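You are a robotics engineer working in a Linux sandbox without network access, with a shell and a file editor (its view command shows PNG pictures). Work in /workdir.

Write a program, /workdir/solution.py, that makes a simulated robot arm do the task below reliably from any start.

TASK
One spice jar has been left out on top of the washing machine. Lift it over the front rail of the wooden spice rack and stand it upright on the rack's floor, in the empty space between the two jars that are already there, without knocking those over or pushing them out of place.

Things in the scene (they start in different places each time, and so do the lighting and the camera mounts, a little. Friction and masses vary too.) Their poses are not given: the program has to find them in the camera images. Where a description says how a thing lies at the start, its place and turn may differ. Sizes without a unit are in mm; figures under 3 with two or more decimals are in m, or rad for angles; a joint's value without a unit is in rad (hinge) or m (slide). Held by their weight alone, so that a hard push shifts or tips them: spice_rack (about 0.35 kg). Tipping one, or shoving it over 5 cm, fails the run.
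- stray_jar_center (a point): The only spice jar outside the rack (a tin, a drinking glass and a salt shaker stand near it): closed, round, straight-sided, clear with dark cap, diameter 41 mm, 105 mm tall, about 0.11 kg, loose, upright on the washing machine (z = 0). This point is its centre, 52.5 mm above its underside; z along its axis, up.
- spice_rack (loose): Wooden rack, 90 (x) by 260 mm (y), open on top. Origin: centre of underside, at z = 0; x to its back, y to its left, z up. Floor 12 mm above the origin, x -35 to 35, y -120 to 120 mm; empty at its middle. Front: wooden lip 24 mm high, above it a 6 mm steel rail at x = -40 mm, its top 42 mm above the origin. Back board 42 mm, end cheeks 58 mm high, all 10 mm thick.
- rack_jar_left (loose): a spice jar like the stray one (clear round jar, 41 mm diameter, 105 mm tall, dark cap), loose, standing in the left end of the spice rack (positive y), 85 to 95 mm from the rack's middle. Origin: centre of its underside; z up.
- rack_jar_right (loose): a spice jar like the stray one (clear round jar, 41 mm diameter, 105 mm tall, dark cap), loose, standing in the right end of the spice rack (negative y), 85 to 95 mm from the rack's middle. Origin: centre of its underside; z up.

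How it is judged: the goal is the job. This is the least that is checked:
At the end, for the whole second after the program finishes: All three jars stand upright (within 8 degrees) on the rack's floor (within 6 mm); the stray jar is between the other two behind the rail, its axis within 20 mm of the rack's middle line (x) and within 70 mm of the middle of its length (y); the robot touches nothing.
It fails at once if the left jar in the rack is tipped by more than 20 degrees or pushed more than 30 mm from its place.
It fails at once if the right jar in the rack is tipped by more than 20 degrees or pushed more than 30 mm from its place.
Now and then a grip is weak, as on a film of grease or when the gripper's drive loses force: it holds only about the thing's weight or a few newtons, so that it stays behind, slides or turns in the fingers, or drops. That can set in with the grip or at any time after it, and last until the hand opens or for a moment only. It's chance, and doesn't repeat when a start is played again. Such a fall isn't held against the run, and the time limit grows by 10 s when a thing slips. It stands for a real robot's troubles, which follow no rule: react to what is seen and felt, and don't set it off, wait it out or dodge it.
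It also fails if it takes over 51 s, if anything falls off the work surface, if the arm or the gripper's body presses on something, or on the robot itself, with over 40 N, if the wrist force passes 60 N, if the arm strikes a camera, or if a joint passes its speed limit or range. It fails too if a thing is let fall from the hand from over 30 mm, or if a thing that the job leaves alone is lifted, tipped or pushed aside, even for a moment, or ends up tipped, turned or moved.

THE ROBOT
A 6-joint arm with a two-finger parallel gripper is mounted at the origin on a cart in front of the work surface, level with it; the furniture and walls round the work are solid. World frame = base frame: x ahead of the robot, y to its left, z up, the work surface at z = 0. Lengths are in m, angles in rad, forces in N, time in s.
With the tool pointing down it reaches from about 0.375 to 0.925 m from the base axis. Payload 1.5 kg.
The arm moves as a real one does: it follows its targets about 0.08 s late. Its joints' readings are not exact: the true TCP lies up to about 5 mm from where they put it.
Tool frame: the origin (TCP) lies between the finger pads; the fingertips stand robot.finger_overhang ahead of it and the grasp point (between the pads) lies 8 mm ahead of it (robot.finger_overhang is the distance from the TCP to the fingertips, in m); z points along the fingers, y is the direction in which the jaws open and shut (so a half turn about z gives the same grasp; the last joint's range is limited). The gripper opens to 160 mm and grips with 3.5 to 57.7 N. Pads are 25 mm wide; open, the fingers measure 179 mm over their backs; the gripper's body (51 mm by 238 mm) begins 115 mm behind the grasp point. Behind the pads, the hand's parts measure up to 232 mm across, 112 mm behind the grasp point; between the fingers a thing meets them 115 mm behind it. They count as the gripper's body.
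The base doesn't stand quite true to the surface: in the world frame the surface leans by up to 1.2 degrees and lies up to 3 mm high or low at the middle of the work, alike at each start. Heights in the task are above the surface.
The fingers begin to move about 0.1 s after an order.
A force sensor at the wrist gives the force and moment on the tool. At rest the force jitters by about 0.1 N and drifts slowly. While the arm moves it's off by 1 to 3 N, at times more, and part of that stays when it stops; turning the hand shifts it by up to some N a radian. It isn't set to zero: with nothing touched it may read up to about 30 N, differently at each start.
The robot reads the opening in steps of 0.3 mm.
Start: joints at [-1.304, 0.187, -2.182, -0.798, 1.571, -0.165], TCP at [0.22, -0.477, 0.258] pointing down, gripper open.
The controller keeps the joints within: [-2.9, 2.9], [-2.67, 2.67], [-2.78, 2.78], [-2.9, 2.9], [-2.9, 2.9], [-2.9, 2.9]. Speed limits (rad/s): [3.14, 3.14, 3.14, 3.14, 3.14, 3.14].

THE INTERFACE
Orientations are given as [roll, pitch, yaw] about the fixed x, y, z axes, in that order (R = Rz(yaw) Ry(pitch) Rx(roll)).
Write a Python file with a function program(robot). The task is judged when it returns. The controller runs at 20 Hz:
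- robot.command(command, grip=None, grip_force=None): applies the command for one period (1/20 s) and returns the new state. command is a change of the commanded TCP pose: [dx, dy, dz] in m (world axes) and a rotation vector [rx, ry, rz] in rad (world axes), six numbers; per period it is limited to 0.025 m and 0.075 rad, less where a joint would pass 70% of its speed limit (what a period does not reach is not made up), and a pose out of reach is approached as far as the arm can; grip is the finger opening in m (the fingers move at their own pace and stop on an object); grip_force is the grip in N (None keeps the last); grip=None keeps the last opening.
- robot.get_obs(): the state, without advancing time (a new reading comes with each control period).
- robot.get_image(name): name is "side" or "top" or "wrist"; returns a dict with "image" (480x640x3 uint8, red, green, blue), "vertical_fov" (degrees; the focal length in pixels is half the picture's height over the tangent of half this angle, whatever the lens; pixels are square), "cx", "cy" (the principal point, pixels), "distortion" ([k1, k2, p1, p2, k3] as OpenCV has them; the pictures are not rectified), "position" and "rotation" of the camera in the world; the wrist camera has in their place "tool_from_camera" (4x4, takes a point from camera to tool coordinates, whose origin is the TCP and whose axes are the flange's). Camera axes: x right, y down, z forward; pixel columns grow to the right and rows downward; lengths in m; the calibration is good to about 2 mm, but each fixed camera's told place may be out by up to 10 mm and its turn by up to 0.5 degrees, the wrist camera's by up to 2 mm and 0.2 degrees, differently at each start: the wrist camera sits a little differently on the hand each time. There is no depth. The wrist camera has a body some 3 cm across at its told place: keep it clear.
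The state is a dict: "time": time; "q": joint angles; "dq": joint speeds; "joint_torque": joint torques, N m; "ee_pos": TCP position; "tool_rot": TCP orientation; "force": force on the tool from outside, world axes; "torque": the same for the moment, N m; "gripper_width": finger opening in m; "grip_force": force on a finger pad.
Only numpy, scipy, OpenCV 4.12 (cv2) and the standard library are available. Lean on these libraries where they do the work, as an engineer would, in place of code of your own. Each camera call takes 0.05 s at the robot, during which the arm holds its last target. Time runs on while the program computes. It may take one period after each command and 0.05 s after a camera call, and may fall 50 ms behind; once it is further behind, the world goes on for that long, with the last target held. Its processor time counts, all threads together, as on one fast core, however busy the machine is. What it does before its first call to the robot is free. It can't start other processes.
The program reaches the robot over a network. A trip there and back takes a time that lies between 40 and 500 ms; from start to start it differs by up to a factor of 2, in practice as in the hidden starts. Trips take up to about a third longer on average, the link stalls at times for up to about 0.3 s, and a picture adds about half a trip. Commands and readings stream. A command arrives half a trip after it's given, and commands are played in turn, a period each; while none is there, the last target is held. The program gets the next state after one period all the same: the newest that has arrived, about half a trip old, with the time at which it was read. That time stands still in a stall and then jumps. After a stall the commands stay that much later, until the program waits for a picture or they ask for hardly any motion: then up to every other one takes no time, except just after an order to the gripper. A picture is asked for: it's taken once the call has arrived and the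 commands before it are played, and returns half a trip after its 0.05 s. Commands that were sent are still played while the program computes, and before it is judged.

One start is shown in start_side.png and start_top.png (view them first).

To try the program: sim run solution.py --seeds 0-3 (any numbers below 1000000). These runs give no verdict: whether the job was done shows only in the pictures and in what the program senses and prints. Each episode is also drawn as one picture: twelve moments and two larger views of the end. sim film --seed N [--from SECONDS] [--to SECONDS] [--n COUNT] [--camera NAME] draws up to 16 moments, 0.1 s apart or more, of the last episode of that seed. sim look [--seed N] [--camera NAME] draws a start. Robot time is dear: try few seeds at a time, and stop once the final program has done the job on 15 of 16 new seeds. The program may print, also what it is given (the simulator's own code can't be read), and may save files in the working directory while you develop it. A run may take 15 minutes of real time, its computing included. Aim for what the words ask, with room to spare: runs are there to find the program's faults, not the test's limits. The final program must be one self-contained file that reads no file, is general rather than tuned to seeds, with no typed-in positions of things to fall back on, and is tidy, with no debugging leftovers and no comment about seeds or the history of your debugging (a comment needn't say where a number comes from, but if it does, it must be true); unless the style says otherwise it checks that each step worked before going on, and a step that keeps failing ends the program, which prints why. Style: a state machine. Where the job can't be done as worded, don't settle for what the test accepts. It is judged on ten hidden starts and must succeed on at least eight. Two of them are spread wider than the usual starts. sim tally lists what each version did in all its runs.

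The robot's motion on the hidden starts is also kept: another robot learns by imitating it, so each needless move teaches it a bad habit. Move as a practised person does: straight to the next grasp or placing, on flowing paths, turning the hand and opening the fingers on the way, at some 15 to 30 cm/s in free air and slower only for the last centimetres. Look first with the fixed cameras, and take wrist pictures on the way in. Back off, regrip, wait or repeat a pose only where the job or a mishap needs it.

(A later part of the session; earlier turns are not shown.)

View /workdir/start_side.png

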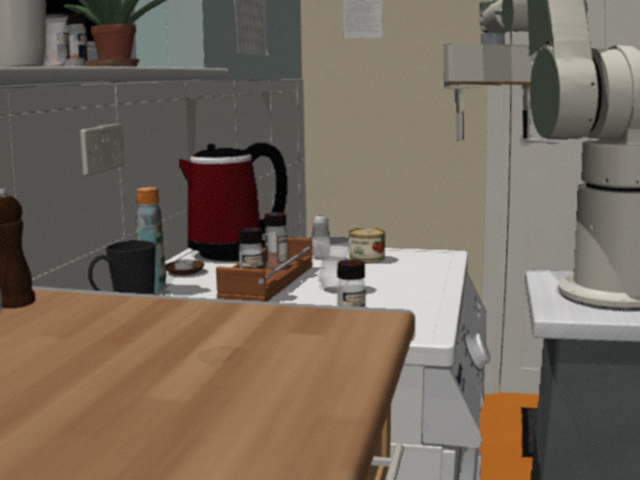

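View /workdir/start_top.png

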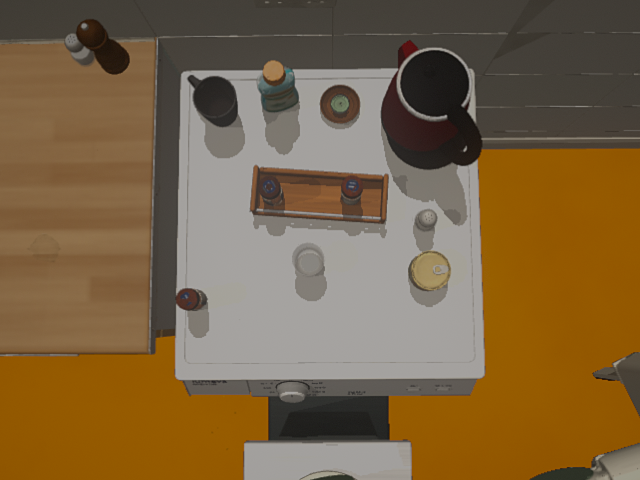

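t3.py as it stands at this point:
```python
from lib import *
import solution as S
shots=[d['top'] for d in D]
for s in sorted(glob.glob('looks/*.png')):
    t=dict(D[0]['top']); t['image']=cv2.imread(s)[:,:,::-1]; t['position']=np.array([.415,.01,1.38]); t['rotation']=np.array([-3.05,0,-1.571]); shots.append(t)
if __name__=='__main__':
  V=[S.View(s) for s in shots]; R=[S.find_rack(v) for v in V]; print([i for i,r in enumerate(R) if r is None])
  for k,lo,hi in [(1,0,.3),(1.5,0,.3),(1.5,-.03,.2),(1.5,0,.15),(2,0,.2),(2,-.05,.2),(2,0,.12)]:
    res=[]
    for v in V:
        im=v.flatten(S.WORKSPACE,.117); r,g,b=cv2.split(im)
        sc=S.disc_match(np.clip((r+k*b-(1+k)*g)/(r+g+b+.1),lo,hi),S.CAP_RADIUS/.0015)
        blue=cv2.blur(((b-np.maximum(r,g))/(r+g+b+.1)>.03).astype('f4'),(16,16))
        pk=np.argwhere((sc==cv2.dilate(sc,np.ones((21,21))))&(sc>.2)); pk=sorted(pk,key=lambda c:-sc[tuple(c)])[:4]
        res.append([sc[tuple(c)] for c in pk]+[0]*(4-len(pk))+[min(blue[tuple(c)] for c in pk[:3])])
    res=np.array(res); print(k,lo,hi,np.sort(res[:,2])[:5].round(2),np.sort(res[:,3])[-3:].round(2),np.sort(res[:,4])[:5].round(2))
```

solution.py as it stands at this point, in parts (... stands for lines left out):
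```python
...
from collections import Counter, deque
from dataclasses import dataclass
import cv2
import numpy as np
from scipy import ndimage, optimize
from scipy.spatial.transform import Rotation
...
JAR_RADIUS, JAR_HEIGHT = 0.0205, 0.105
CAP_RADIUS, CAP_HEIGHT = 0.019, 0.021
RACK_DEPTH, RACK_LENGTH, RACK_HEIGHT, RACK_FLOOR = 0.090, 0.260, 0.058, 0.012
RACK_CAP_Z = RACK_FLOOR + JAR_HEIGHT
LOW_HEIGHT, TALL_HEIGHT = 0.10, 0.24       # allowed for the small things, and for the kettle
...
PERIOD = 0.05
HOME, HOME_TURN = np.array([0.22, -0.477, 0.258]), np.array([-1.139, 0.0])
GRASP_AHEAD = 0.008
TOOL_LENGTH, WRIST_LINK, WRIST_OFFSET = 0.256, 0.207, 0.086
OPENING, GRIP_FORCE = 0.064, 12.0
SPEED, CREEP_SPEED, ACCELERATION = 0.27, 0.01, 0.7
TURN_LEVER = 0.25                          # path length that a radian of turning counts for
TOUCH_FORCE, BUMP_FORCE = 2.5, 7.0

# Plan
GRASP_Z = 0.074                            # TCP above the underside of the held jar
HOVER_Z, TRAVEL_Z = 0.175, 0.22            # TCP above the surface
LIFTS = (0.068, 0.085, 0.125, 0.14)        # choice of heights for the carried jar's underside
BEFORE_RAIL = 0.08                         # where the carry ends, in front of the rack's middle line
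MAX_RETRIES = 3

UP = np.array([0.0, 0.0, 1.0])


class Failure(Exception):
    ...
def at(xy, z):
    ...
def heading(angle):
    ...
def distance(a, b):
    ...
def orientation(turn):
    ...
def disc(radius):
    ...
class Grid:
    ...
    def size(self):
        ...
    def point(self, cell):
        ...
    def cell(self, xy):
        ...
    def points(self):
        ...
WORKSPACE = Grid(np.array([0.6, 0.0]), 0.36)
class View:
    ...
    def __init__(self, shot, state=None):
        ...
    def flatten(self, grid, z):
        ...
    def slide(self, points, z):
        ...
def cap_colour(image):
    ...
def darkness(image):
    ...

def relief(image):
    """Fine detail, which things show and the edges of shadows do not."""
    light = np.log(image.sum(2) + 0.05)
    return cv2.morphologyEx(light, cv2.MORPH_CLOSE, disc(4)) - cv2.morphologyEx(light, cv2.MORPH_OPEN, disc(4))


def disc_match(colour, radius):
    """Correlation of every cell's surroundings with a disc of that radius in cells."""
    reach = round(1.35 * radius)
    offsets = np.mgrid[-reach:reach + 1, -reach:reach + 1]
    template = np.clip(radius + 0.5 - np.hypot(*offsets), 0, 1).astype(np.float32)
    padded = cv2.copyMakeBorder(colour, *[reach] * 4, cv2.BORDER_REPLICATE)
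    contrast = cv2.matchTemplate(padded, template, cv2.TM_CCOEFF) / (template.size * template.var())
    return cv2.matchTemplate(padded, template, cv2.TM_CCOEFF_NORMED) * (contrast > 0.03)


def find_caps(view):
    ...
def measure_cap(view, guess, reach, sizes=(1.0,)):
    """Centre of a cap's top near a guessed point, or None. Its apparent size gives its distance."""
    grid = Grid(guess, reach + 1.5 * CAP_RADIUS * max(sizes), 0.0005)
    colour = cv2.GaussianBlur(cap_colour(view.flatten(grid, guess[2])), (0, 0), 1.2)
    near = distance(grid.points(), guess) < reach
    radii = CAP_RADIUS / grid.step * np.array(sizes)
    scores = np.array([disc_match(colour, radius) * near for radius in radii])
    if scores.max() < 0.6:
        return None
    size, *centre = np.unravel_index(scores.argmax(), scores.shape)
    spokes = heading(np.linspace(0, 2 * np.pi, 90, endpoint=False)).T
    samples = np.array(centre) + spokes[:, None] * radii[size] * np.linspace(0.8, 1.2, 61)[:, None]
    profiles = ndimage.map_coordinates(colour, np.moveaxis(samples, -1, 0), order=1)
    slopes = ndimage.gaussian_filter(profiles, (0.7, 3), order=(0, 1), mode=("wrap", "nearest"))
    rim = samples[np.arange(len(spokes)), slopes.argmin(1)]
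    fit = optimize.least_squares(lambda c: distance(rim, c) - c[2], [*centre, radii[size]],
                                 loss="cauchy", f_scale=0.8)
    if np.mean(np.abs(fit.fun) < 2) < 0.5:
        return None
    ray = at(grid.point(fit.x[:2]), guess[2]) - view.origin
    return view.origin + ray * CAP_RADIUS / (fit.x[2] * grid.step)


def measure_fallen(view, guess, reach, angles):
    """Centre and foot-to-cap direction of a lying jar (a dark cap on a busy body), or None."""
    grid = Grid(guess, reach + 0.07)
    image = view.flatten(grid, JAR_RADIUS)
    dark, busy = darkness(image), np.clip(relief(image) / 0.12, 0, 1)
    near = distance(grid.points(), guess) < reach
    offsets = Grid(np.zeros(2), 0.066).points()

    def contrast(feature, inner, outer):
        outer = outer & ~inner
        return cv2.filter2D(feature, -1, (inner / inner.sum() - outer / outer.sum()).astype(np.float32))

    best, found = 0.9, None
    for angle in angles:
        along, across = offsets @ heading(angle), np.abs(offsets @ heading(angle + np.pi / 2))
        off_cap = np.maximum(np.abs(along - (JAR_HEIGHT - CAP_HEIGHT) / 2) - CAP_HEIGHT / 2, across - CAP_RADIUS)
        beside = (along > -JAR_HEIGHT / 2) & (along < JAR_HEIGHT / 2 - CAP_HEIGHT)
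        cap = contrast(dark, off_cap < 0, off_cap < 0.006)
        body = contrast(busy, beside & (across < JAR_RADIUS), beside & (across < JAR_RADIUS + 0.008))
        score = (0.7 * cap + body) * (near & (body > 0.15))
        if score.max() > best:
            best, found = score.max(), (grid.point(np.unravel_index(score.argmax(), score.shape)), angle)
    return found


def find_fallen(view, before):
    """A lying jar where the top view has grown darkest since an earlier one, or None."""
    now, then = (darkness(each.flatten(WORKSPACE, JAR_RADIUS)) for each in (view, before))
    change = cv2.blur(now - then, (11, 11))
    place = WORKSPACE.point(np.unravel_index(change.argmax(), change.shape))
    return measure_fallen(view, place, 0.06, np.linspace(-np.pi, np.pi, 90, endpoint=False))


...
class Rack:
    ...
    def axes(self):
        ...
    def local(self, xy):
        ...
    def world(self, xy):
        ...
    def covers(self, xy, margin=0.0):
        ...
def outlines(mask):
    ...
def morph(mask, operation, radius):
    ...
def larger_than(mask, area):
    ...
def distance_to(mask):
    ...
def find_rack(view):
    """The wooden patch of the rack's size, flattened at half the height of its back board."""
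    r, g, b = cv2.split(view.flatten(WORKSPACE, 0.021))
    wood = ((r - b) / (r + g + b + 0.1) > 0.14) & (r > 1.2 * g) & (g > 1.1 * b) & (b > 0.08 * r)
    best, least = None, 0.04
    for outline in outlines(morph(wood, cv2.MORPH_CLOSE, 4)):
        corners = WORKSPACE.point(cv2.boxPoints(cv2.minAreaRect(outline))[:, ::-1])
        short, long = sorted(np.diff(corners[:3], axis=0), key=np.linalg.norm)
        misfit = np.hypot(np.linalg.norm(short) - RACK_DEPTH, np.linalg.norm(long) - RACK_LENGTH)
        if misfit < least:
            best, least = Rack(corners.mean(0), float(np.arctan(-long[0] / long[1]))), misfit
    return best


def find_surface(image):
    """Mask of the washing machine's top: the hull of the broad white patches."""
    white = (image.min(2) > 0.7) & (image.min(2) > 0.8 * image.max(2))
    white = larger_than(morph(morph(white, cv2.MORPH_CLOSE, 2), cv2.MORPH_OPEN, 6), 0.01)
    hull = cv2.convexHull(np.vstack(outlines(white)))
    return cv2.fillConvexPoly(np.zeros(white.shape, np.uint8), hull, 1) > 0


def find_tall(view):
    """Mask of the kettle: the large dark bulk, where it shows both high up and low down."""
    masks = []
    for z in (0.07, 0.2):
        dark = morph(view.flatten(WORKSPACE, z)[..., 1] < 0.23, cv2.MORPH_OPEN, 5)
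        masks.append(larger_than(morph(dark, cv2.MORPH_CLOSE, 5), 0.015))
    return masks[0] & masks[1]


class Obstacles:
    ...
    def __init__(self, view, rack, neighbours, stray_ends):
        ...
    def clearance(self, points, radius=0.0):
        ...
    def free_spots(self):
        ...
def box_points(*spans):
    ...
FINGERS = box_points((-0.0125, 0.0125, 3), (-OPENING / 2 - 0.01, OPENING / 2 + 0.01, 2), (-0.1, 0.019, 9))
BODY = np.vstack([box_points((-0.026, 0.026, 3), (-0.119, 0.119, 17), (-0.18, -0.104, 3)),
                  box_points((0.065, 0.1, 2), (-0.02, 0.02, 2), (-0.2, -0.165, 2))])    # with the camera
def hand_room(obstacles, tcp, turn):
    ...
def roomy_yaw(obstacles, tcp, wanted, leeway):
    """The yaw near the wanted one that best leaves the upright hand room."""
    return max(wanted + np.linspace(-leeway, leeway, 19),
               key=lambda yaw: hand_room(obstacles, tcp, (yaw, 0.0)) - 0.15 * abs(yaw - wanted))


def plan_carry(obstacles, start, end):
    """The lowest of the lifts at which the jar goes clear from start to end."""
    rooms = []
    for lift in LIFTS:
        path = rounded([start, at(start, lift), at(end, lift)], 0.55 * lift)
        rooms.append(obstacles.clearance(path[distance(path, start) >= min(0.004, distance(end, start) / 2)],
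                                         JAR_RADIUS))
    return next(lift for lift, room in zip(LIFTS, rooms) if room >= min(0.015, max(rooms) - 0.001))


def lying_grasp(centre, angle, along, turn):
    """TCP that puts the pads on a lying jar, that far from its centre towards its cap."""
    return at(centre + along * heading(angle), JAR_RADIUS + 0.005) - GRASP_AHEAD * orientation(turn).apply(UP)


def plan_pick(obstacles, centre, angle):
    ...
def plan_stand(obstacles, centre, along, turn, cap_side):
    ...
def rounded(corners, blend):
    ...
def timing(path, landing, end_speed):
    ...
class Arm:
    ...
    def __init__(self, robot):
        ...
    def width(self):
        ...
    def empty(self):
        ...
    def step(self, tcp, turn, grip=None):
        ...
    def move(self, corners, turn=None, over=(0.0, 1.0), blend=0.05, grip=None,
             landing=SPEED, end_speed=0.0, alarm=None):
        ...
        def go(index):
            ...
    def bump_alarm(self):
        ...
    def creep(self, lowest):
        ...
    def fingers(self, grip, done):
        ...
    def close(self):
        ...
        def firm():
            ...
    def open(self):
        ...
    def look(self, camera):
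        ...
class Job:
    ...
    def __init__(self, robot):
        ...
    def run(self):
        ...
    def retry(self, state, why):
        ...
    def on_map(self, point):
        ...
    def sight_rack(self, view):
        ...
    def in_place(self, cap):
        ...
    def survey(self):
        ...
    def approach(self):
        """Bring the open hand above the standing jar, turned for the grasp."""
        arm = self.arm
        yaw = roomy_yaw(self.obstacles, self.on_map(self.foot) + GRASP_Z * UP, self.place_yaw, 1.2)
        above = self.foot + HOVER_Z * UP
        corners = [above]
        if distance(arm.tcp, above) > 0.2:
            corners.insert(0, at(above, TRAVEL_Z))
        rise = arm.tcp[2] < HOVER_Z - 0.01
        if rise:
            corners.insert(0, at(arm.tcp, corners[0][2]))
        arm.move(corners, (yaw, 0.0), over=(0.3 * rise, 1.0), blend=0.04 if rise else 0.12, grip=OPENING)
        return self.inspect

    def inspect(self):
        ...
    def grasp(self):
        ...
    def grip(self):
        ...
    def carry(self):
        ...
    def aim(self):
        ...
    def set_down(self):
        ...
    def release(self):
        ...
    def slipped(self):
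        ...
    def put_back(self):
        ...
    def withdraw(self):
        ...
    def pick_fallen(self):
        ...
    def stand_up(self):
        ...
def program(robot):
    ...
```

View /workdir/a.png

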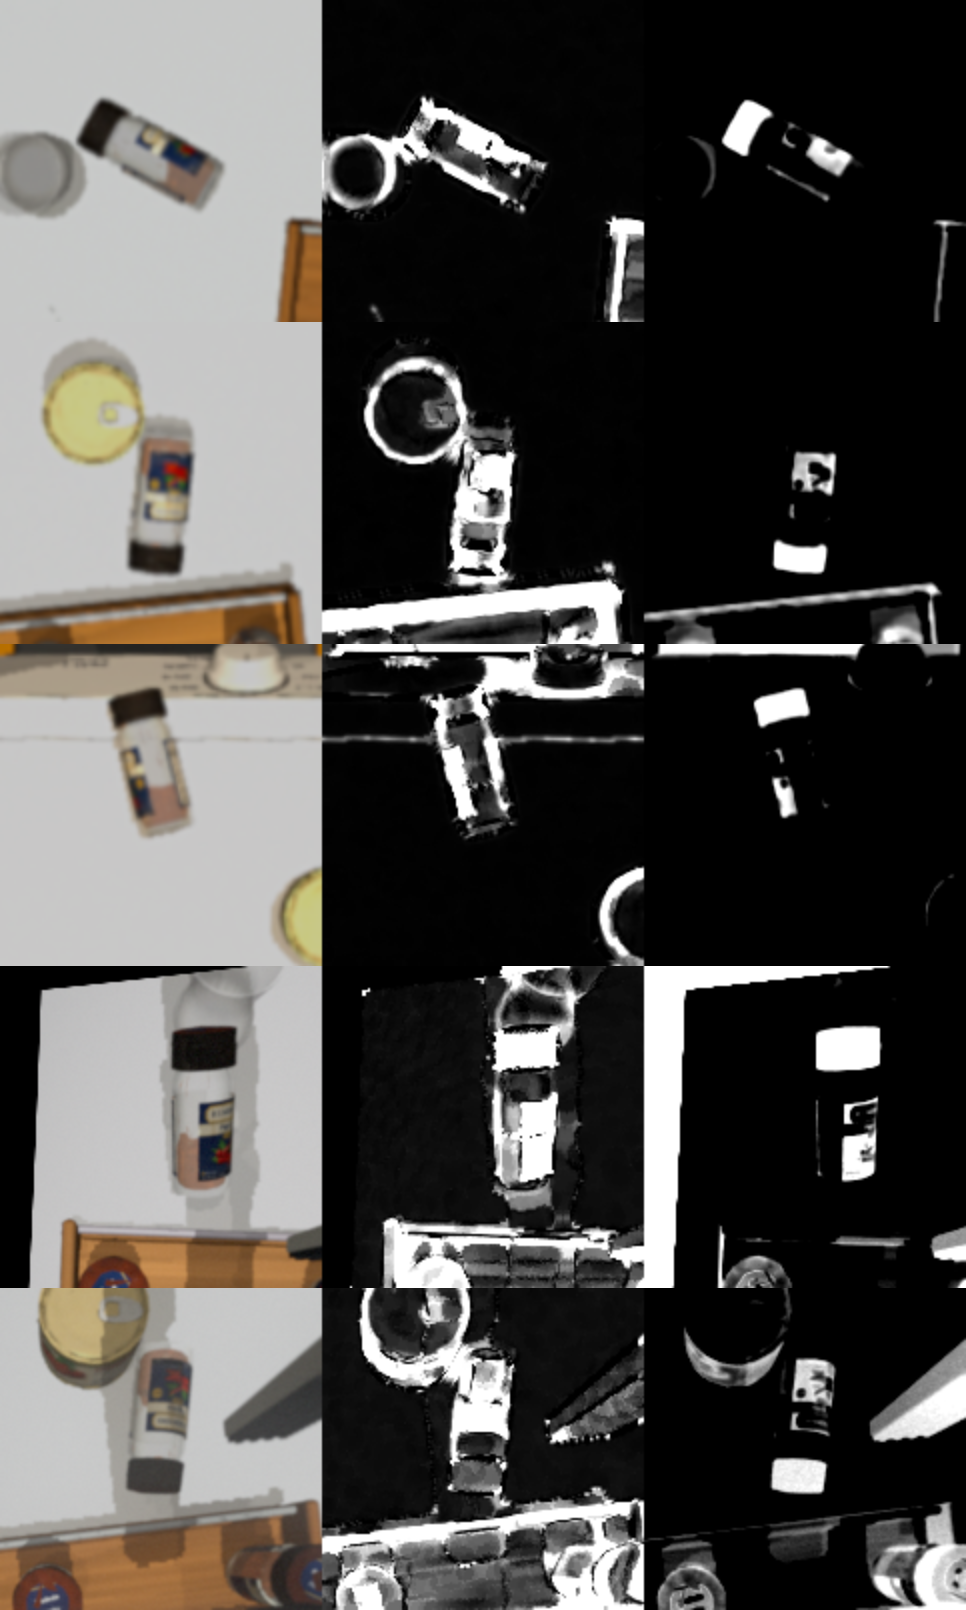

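```bash
cd /workdir; cat > t7.py <<'E'
from t3 import *
from solution import *
for i,s in enumerate(shots):
    v=View(s); r=find_rack(v); caps=find_caps(v)
    if len(caps)!=3 or sum(r.covers(c) for c in caps)!=2:
        print(i,r,np.round(caps,3)); im=v.flatten(WORKSPACE,.021)
        R,g,b=cv2.split(im); wood = ((R - b) / (R + g + b + 0.1) > 0.14) & (R > 1.2 * g) & (g > 1.1 * b) & (b > 0.08 * R)
        cv2.imwrite('a.png',np.hstack([np.clip(im[...,::-1]*200,0,255),np.dstack([wood*255]*3),np.dstack([(cap_colour(im)+.03)*1100]*3)]).astype('u1'))
E
python3 t7.py
```

View /workdir/a.png

```text
52 Rack(centre=array([0.27604269, 0.2667995 ]), yaw=-0.6101801262066645) [[0.478 0.177 0.117]
 [0.612 0.056 0.117]
 [0.627 0.212 0.117]]
68 Rack(centre=array([0.28112053, 0.26074814]), yaw=-0.6341806054247475) [[ 0.44  -0.084  0.117]
 [ 0.693  0.141  0.117]
 [ 0.694  0.009  0.117]]
```

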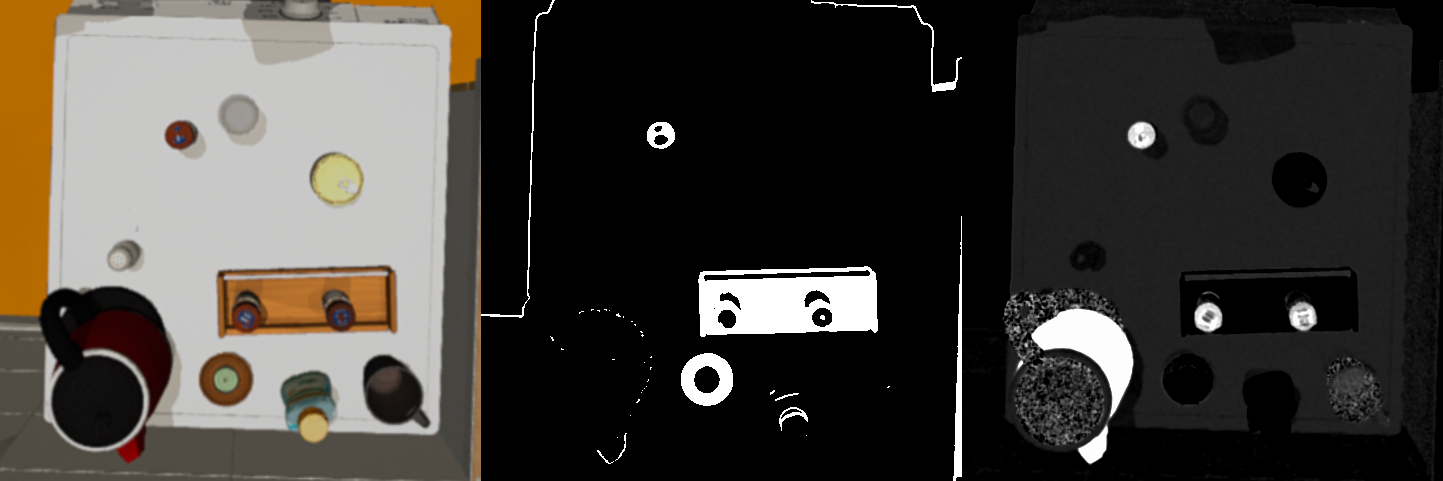

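```bash
cd /workdir; python3 - <<'E'
s=open('solution.py').read()
a=s.index('    best, least = None, 0.04'); b=s.index('def find_surface')
s=s[:a]+'''    wood = morph(morph(wood, cv2.MORPH_CLOSE, 4), cv2.MORPH_OPEN, 3)
    coarse = wood[::3, ::3].astype(np.float32)
    offsets = Grid(np.zeros(2), 0.155, 3 * WORKSPACE.step).points()
    best, rough = 0.5, None
    for yaw in np.linspace(-0.8, 0.8, 33):
        inner, outer = (Rack(np.zeros(2), yaw).covers(offsets, margin) for margin in (0.0, 0.015))
        score = contrast(coarse, inner, outer)
        if score.max() > best:
            best, rough = score.max(), Rack(WORKSPACE.point(3 * peak(score)), yaw)
    if rough is None:
        return None
    cells = np.argwhere(wood & rough.covers(WORKSPACE.points(), 0.008)).astype(np.int32)
    corners = WORKSPACE.point(cv2.boxPoints(cv2.minAreaRect(cells)))
    long = max(np.diff(corners[:3], axis=0), key=np.linalg.norm)
    return Rack(corners.mean(0), float(np.arctan(-long[0] / long[1])))


'''+s[b:]
s=s.replace('''    def contrast(feature, inner, outer):
        outer = outer & ~inner
        return cv2.filter2D(feature, -1, (inner / inner.sum() - outer / outer.sum()).astype(np.float32))

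''','').replace('''    offsets = Grid(np.zeros(2), 0.066).points()

''','''    offsets = Grid(np.zeros(2), 0.066).points()
''')
s=s.replace('''def disc_match(''','''def contrast(feature, inner, outer):
    """Round every cell, the feature's mean over the inner shape less that over the rest of the outer."""
    outer = outer & ~inner
    return cv2.filter2D(feature, -1, (inner / inner.sum() - outer / outer.sum()).astype(np.float32))


def peak(score):
    return np.array(np.unravel_index(score.argmax(), score.shape))


def disc_match(''')
s=s.replace("contrast = cv2.matchTemplate(padded","strength = cv2.matchTemplate(padded").replace("(contrast > 0.03)","(strength > 0.03)")
s=s.replace("np.unravel_index(scores.argmax(), scores.shape)","peak(scores)").replace("grid.point(np.unravel_index(score.argmax(), score.shape))","grid.point(peak(score))").replace("np.unravel_index(change.argmax(), change.shape)","peak(change)")
open('solution.py','w').write(s)
E
python3 t7.py; OMP_NUM_THREADS=1 python3 t6.py
```

View /workdir/a.png

```text
9 3 [0.43 0.04 0.1 ] 0.05 0.0 1.0 1.0 0.2
19 3 [ 0.53 -0.19  0.1 ] 0.0 0.8 1.0 1.0 0.19
21 3 [ 0.51 -0.22  0.1 ] 0.0 -0.27 1.0 1.0 0.19
22 3 [ 0.59 -0.1   0.1 ] 0.0 0.27 1.0 1.0 0.19
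26 3 [ 0.36 -0.25  0.1 ] 0.0 0.53 1.0 1.0 0.2
28 3 [ 0.54 -0.15  0.1 ] 0.0 -0.93 1.0 1.0 0.2
31 3 [0.56 0.1  0.1 ] 0.0 0.27 1.0 1.0 0.19
33 3 [ 0.54 -0.12  0.1 ] 0.0 1.2 0.95 1.0 0.19
35 3 [ 0.52 -0.19  0.1 ] 0.0 -0.27 1.0 1.0 0.19
39 3 [ 0.59 -0.22  0.1 ] 0.0 -0.8 1.0 1.0 0.19
52 3 [0.48 0.18 0.1 ] 0.0 0.67 0.5 1.0 0.19
61 3 [0.59 0.12 0.1 ] 0.0 -1.07 1.0 1.0 0.19
72 3 [ 0.53 -0.13  0.1 ] 0.0 0.0 1.0 1.0 0.19
76 3 [ 0.51 -0.11  0.1 ] 0.0 -0.4 1.0 1.0 0.2
81 3 [ 0.5  -0.19  0.1 ] 0.0 -0.4 1.0 1.0 0.2
82 3 [ 0.54 -0.06  0.1 ] 0.0 0.13 1.0 1.0 0.19
84 3 [ 0.59 -0.2   0.1 ] 0.0 0.67 0.31 1.0 0.19
87 3 [ 0.56 -0.09  0.1 ] 0.0 0.27 1.0 1.0 0.2
Counter({0.068: 50, 0.125: 39, 0.14: 5, 0.085: 3})
20995 (array([ 0.4455, -0.108 ]), np.float64(-2.0943951023931957)) 2 0.3956118920000016
   (0.0, array([ 1.04719755, -0.        ])) (array([ 0.432, -0.096]), array([ 0.432 , -0.096 ,  0.0335]), array([-1.41866895,  0.        ])) 0.6262494409999988
61722 (array([0.5145, 0.0495]), np.float64(-0.06981317007977328)) 2 0.38873608899999823
   (0.0, array([-0.06981317,  0.44      ])) (array([0.456, 0.12 ]), array([0.44880864, 0.12990219, 0.05590752]), array([-0.94267629, -1.13079633])) 0.5891561759999995
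53636 (array([ 0.3165, -0.009 ]), np.float64(-2.9321531433504737)) 2 0.3971757629999999
   None None 0.5793234930000004
70723 None 2 0.3815724469999999
```

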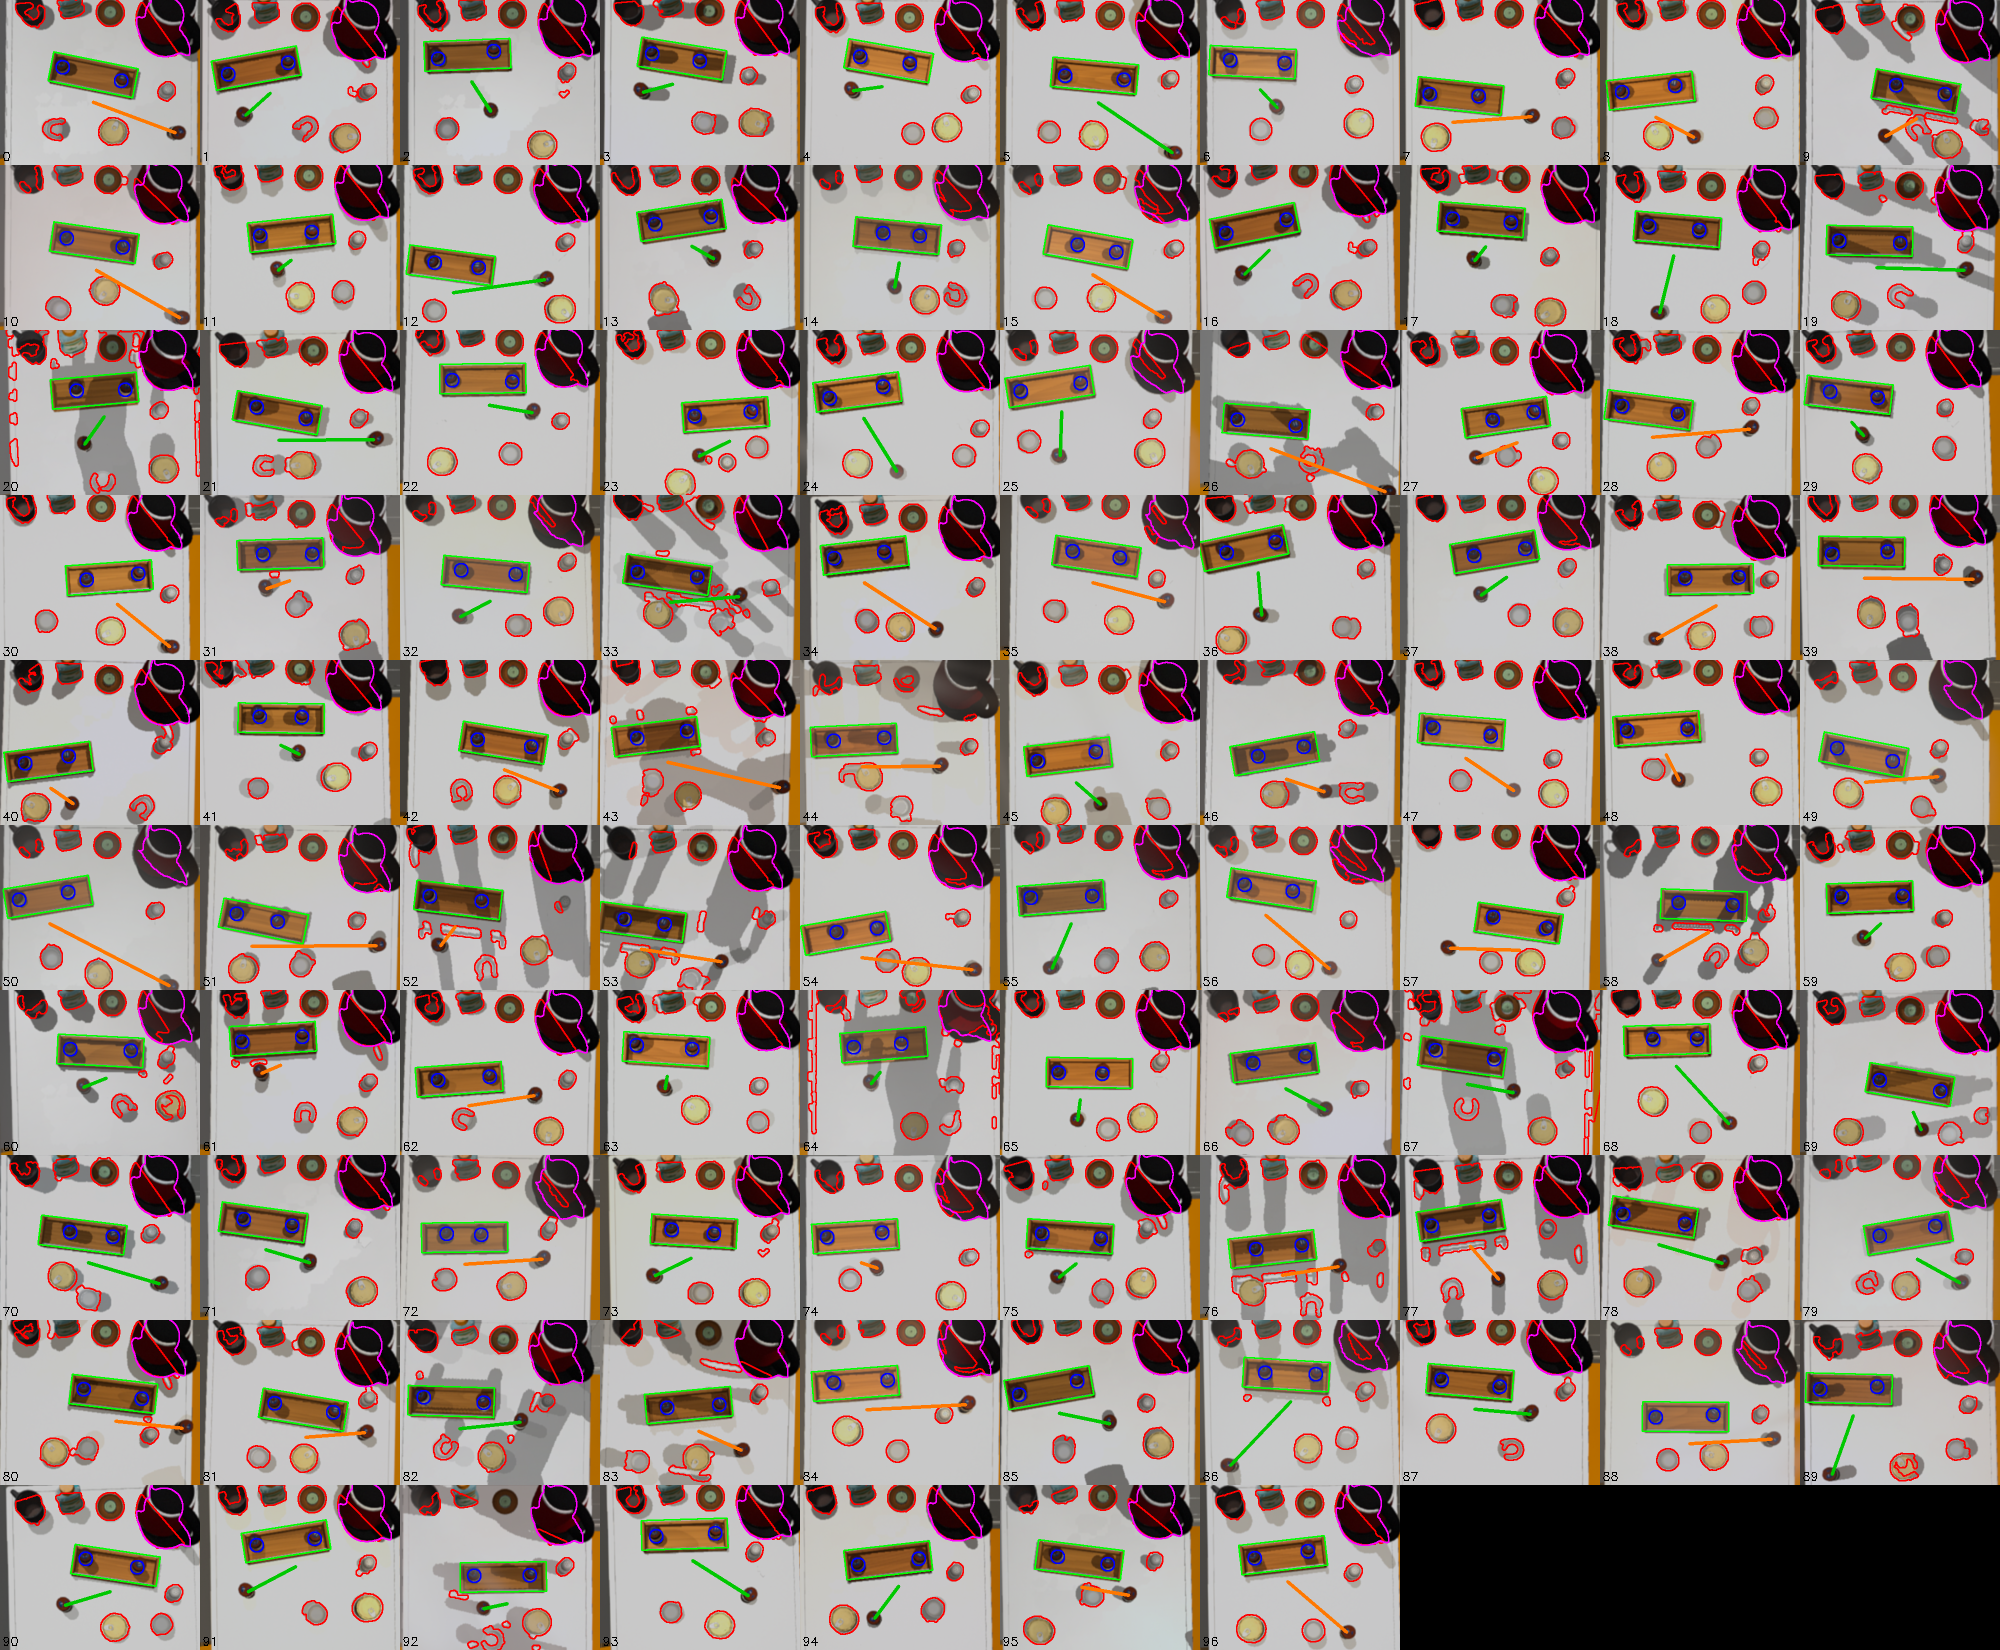

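```bash
cd /workdir; python3 - <<'E'
s=open('solution.py').read()
s=s.replace('''    wood = morph(morph(wood, cv2.MORPH_CLOSE, 4), cv2.MORPH_OPEN, 3)
''','''    wood = morph(morph(wood, cv2.MORPH_CLOSE, 6), cv2.MORPH_OPEN, 2)
''').replace("> 0.14) & (r > 1.2 * g) & (g > 1.1 * b)","> 0.11) & (r > 1.15 * g) & (g > 1.07 * b)")
s=s.replace('''    long = max(np.diff''','''    global DIM; DIM=sorted(np.linalg.norm(np.diff(corners[:3], axis=0),axis=1))#DBG
    long = max(np.diff''')
s=s.replace('''        dark = morph(view.flatten(WORKSPACE, z)[..., 1] < 0.23, cv2.MORPH_OPEN, 5)
''','''        green = view.flatten(WORKSPACE, z)[..., 1]
        dark = morph(green < max(0.23, cv2.blur(green, (31, 31)).min() + 0.15), cv2.MORPH_OPEN, 5)
''')
a=s.index('    rooms = []'); b=s.index('def lying_grasp')
s=s[:a]+'''    for lift in LIFTS[:-1]:
        path = rounded([start, at(start, lift), at(end, lift)], 0.55 * lift)
        path = path[distance(path, start) >= min(0.004, distance(end, start) / 2)]
        body = path + (GRASP_Z - BODY[:, 2].max()) * UP
        if min(obstacles.clearance(path, JAR_RADIUS), obstacles.clearance(body, BODY[:, 1].max())) >= 0.014:
            return lift
    return LIFTS[-1]


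'''+s[b:]
s=s.replace("LIFTS = (0.068, 0.085, 0.125, 0.14) ","LIFTS = (0.068, 0.085, 0.12, 0.135) ").replace("self.place_yaw, 1.2)","self.place_yaw, 1.55)").replace("np.linspace(-leeway, leeway, 19)","np.linspace(-leeway, leeway, 25)")
open('solution.py','w').write(s)
E
cat > t7.py <<'E'
from t3 import *
from solution import *
A=[]
for i,s in enumerate(shots):
    v=View(s); r=find_rack(v); caps=find_caps(v); t=find_tall(v); P=WORKSPACE.points()[t]
    A.append([*S.DIM,np.mean([r.local(c)[0] for c in caps if r.covers(c)]),len(caps)/1000,t.sum()*1e-6,P[:,0].min() if len(P) else 0,P[:,1].max() if len(P) else 0])
A=np.array(A)*1000; np.set_printoptions(suppress=True,linewidth=150); print(np.percentile(A,[0,3,10,50,90,97,100],axis=0).round(1),A.argmin(0),A.argmax(0))
E
python3 t7.py; sed -i '/#DBG/d' solution.py; OMP_NUM_THREADS=1 python3 t6.py | grep -E "Counter|^(84|39|44|33) "
```

```text
[[  92.   259.8   -7.9    3.     7.3  637.5 -126. ]
 [  92.2  260.9   -6.1    3.     8.2  642.  -118.9]
 [  93.2  261.5   -4.3    3.     9.   645.9 -117. ]
 [  95.9  264.8    1.1    3.     9.3  663.  -105. ]
 [  98.6  267.9    5.2    3.     9.6  676.5  -85.5]
 [  99.6  269.2    6.     3.     9.8  682.7  -81. ]
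 [ 100.7  269.5    8.9    3.     9.9  687.   -78. ]] [46 88 22  0 44 51 35] [36 84 72  0 40 32 75]
33 3 [ 0.54 -0.12  0.1 ] 0.0 1.2 0.95 1.0 0.21
39 3 [ 0.59 -0.22  0.1 ] 0.0 -0.8 1.0 1.0 0.2
44 3 [ 0.52 -0.12  0.1 ] 0.0 0.1 1.0 1.0 0.21
84 3 [ 0.59 -0.2   0.1 ] 0.0 0.7 0.26 1.0 0.21
Counter({0.068: 46, 0.12: 39, 0.135: 9, 0.085: 3})
```

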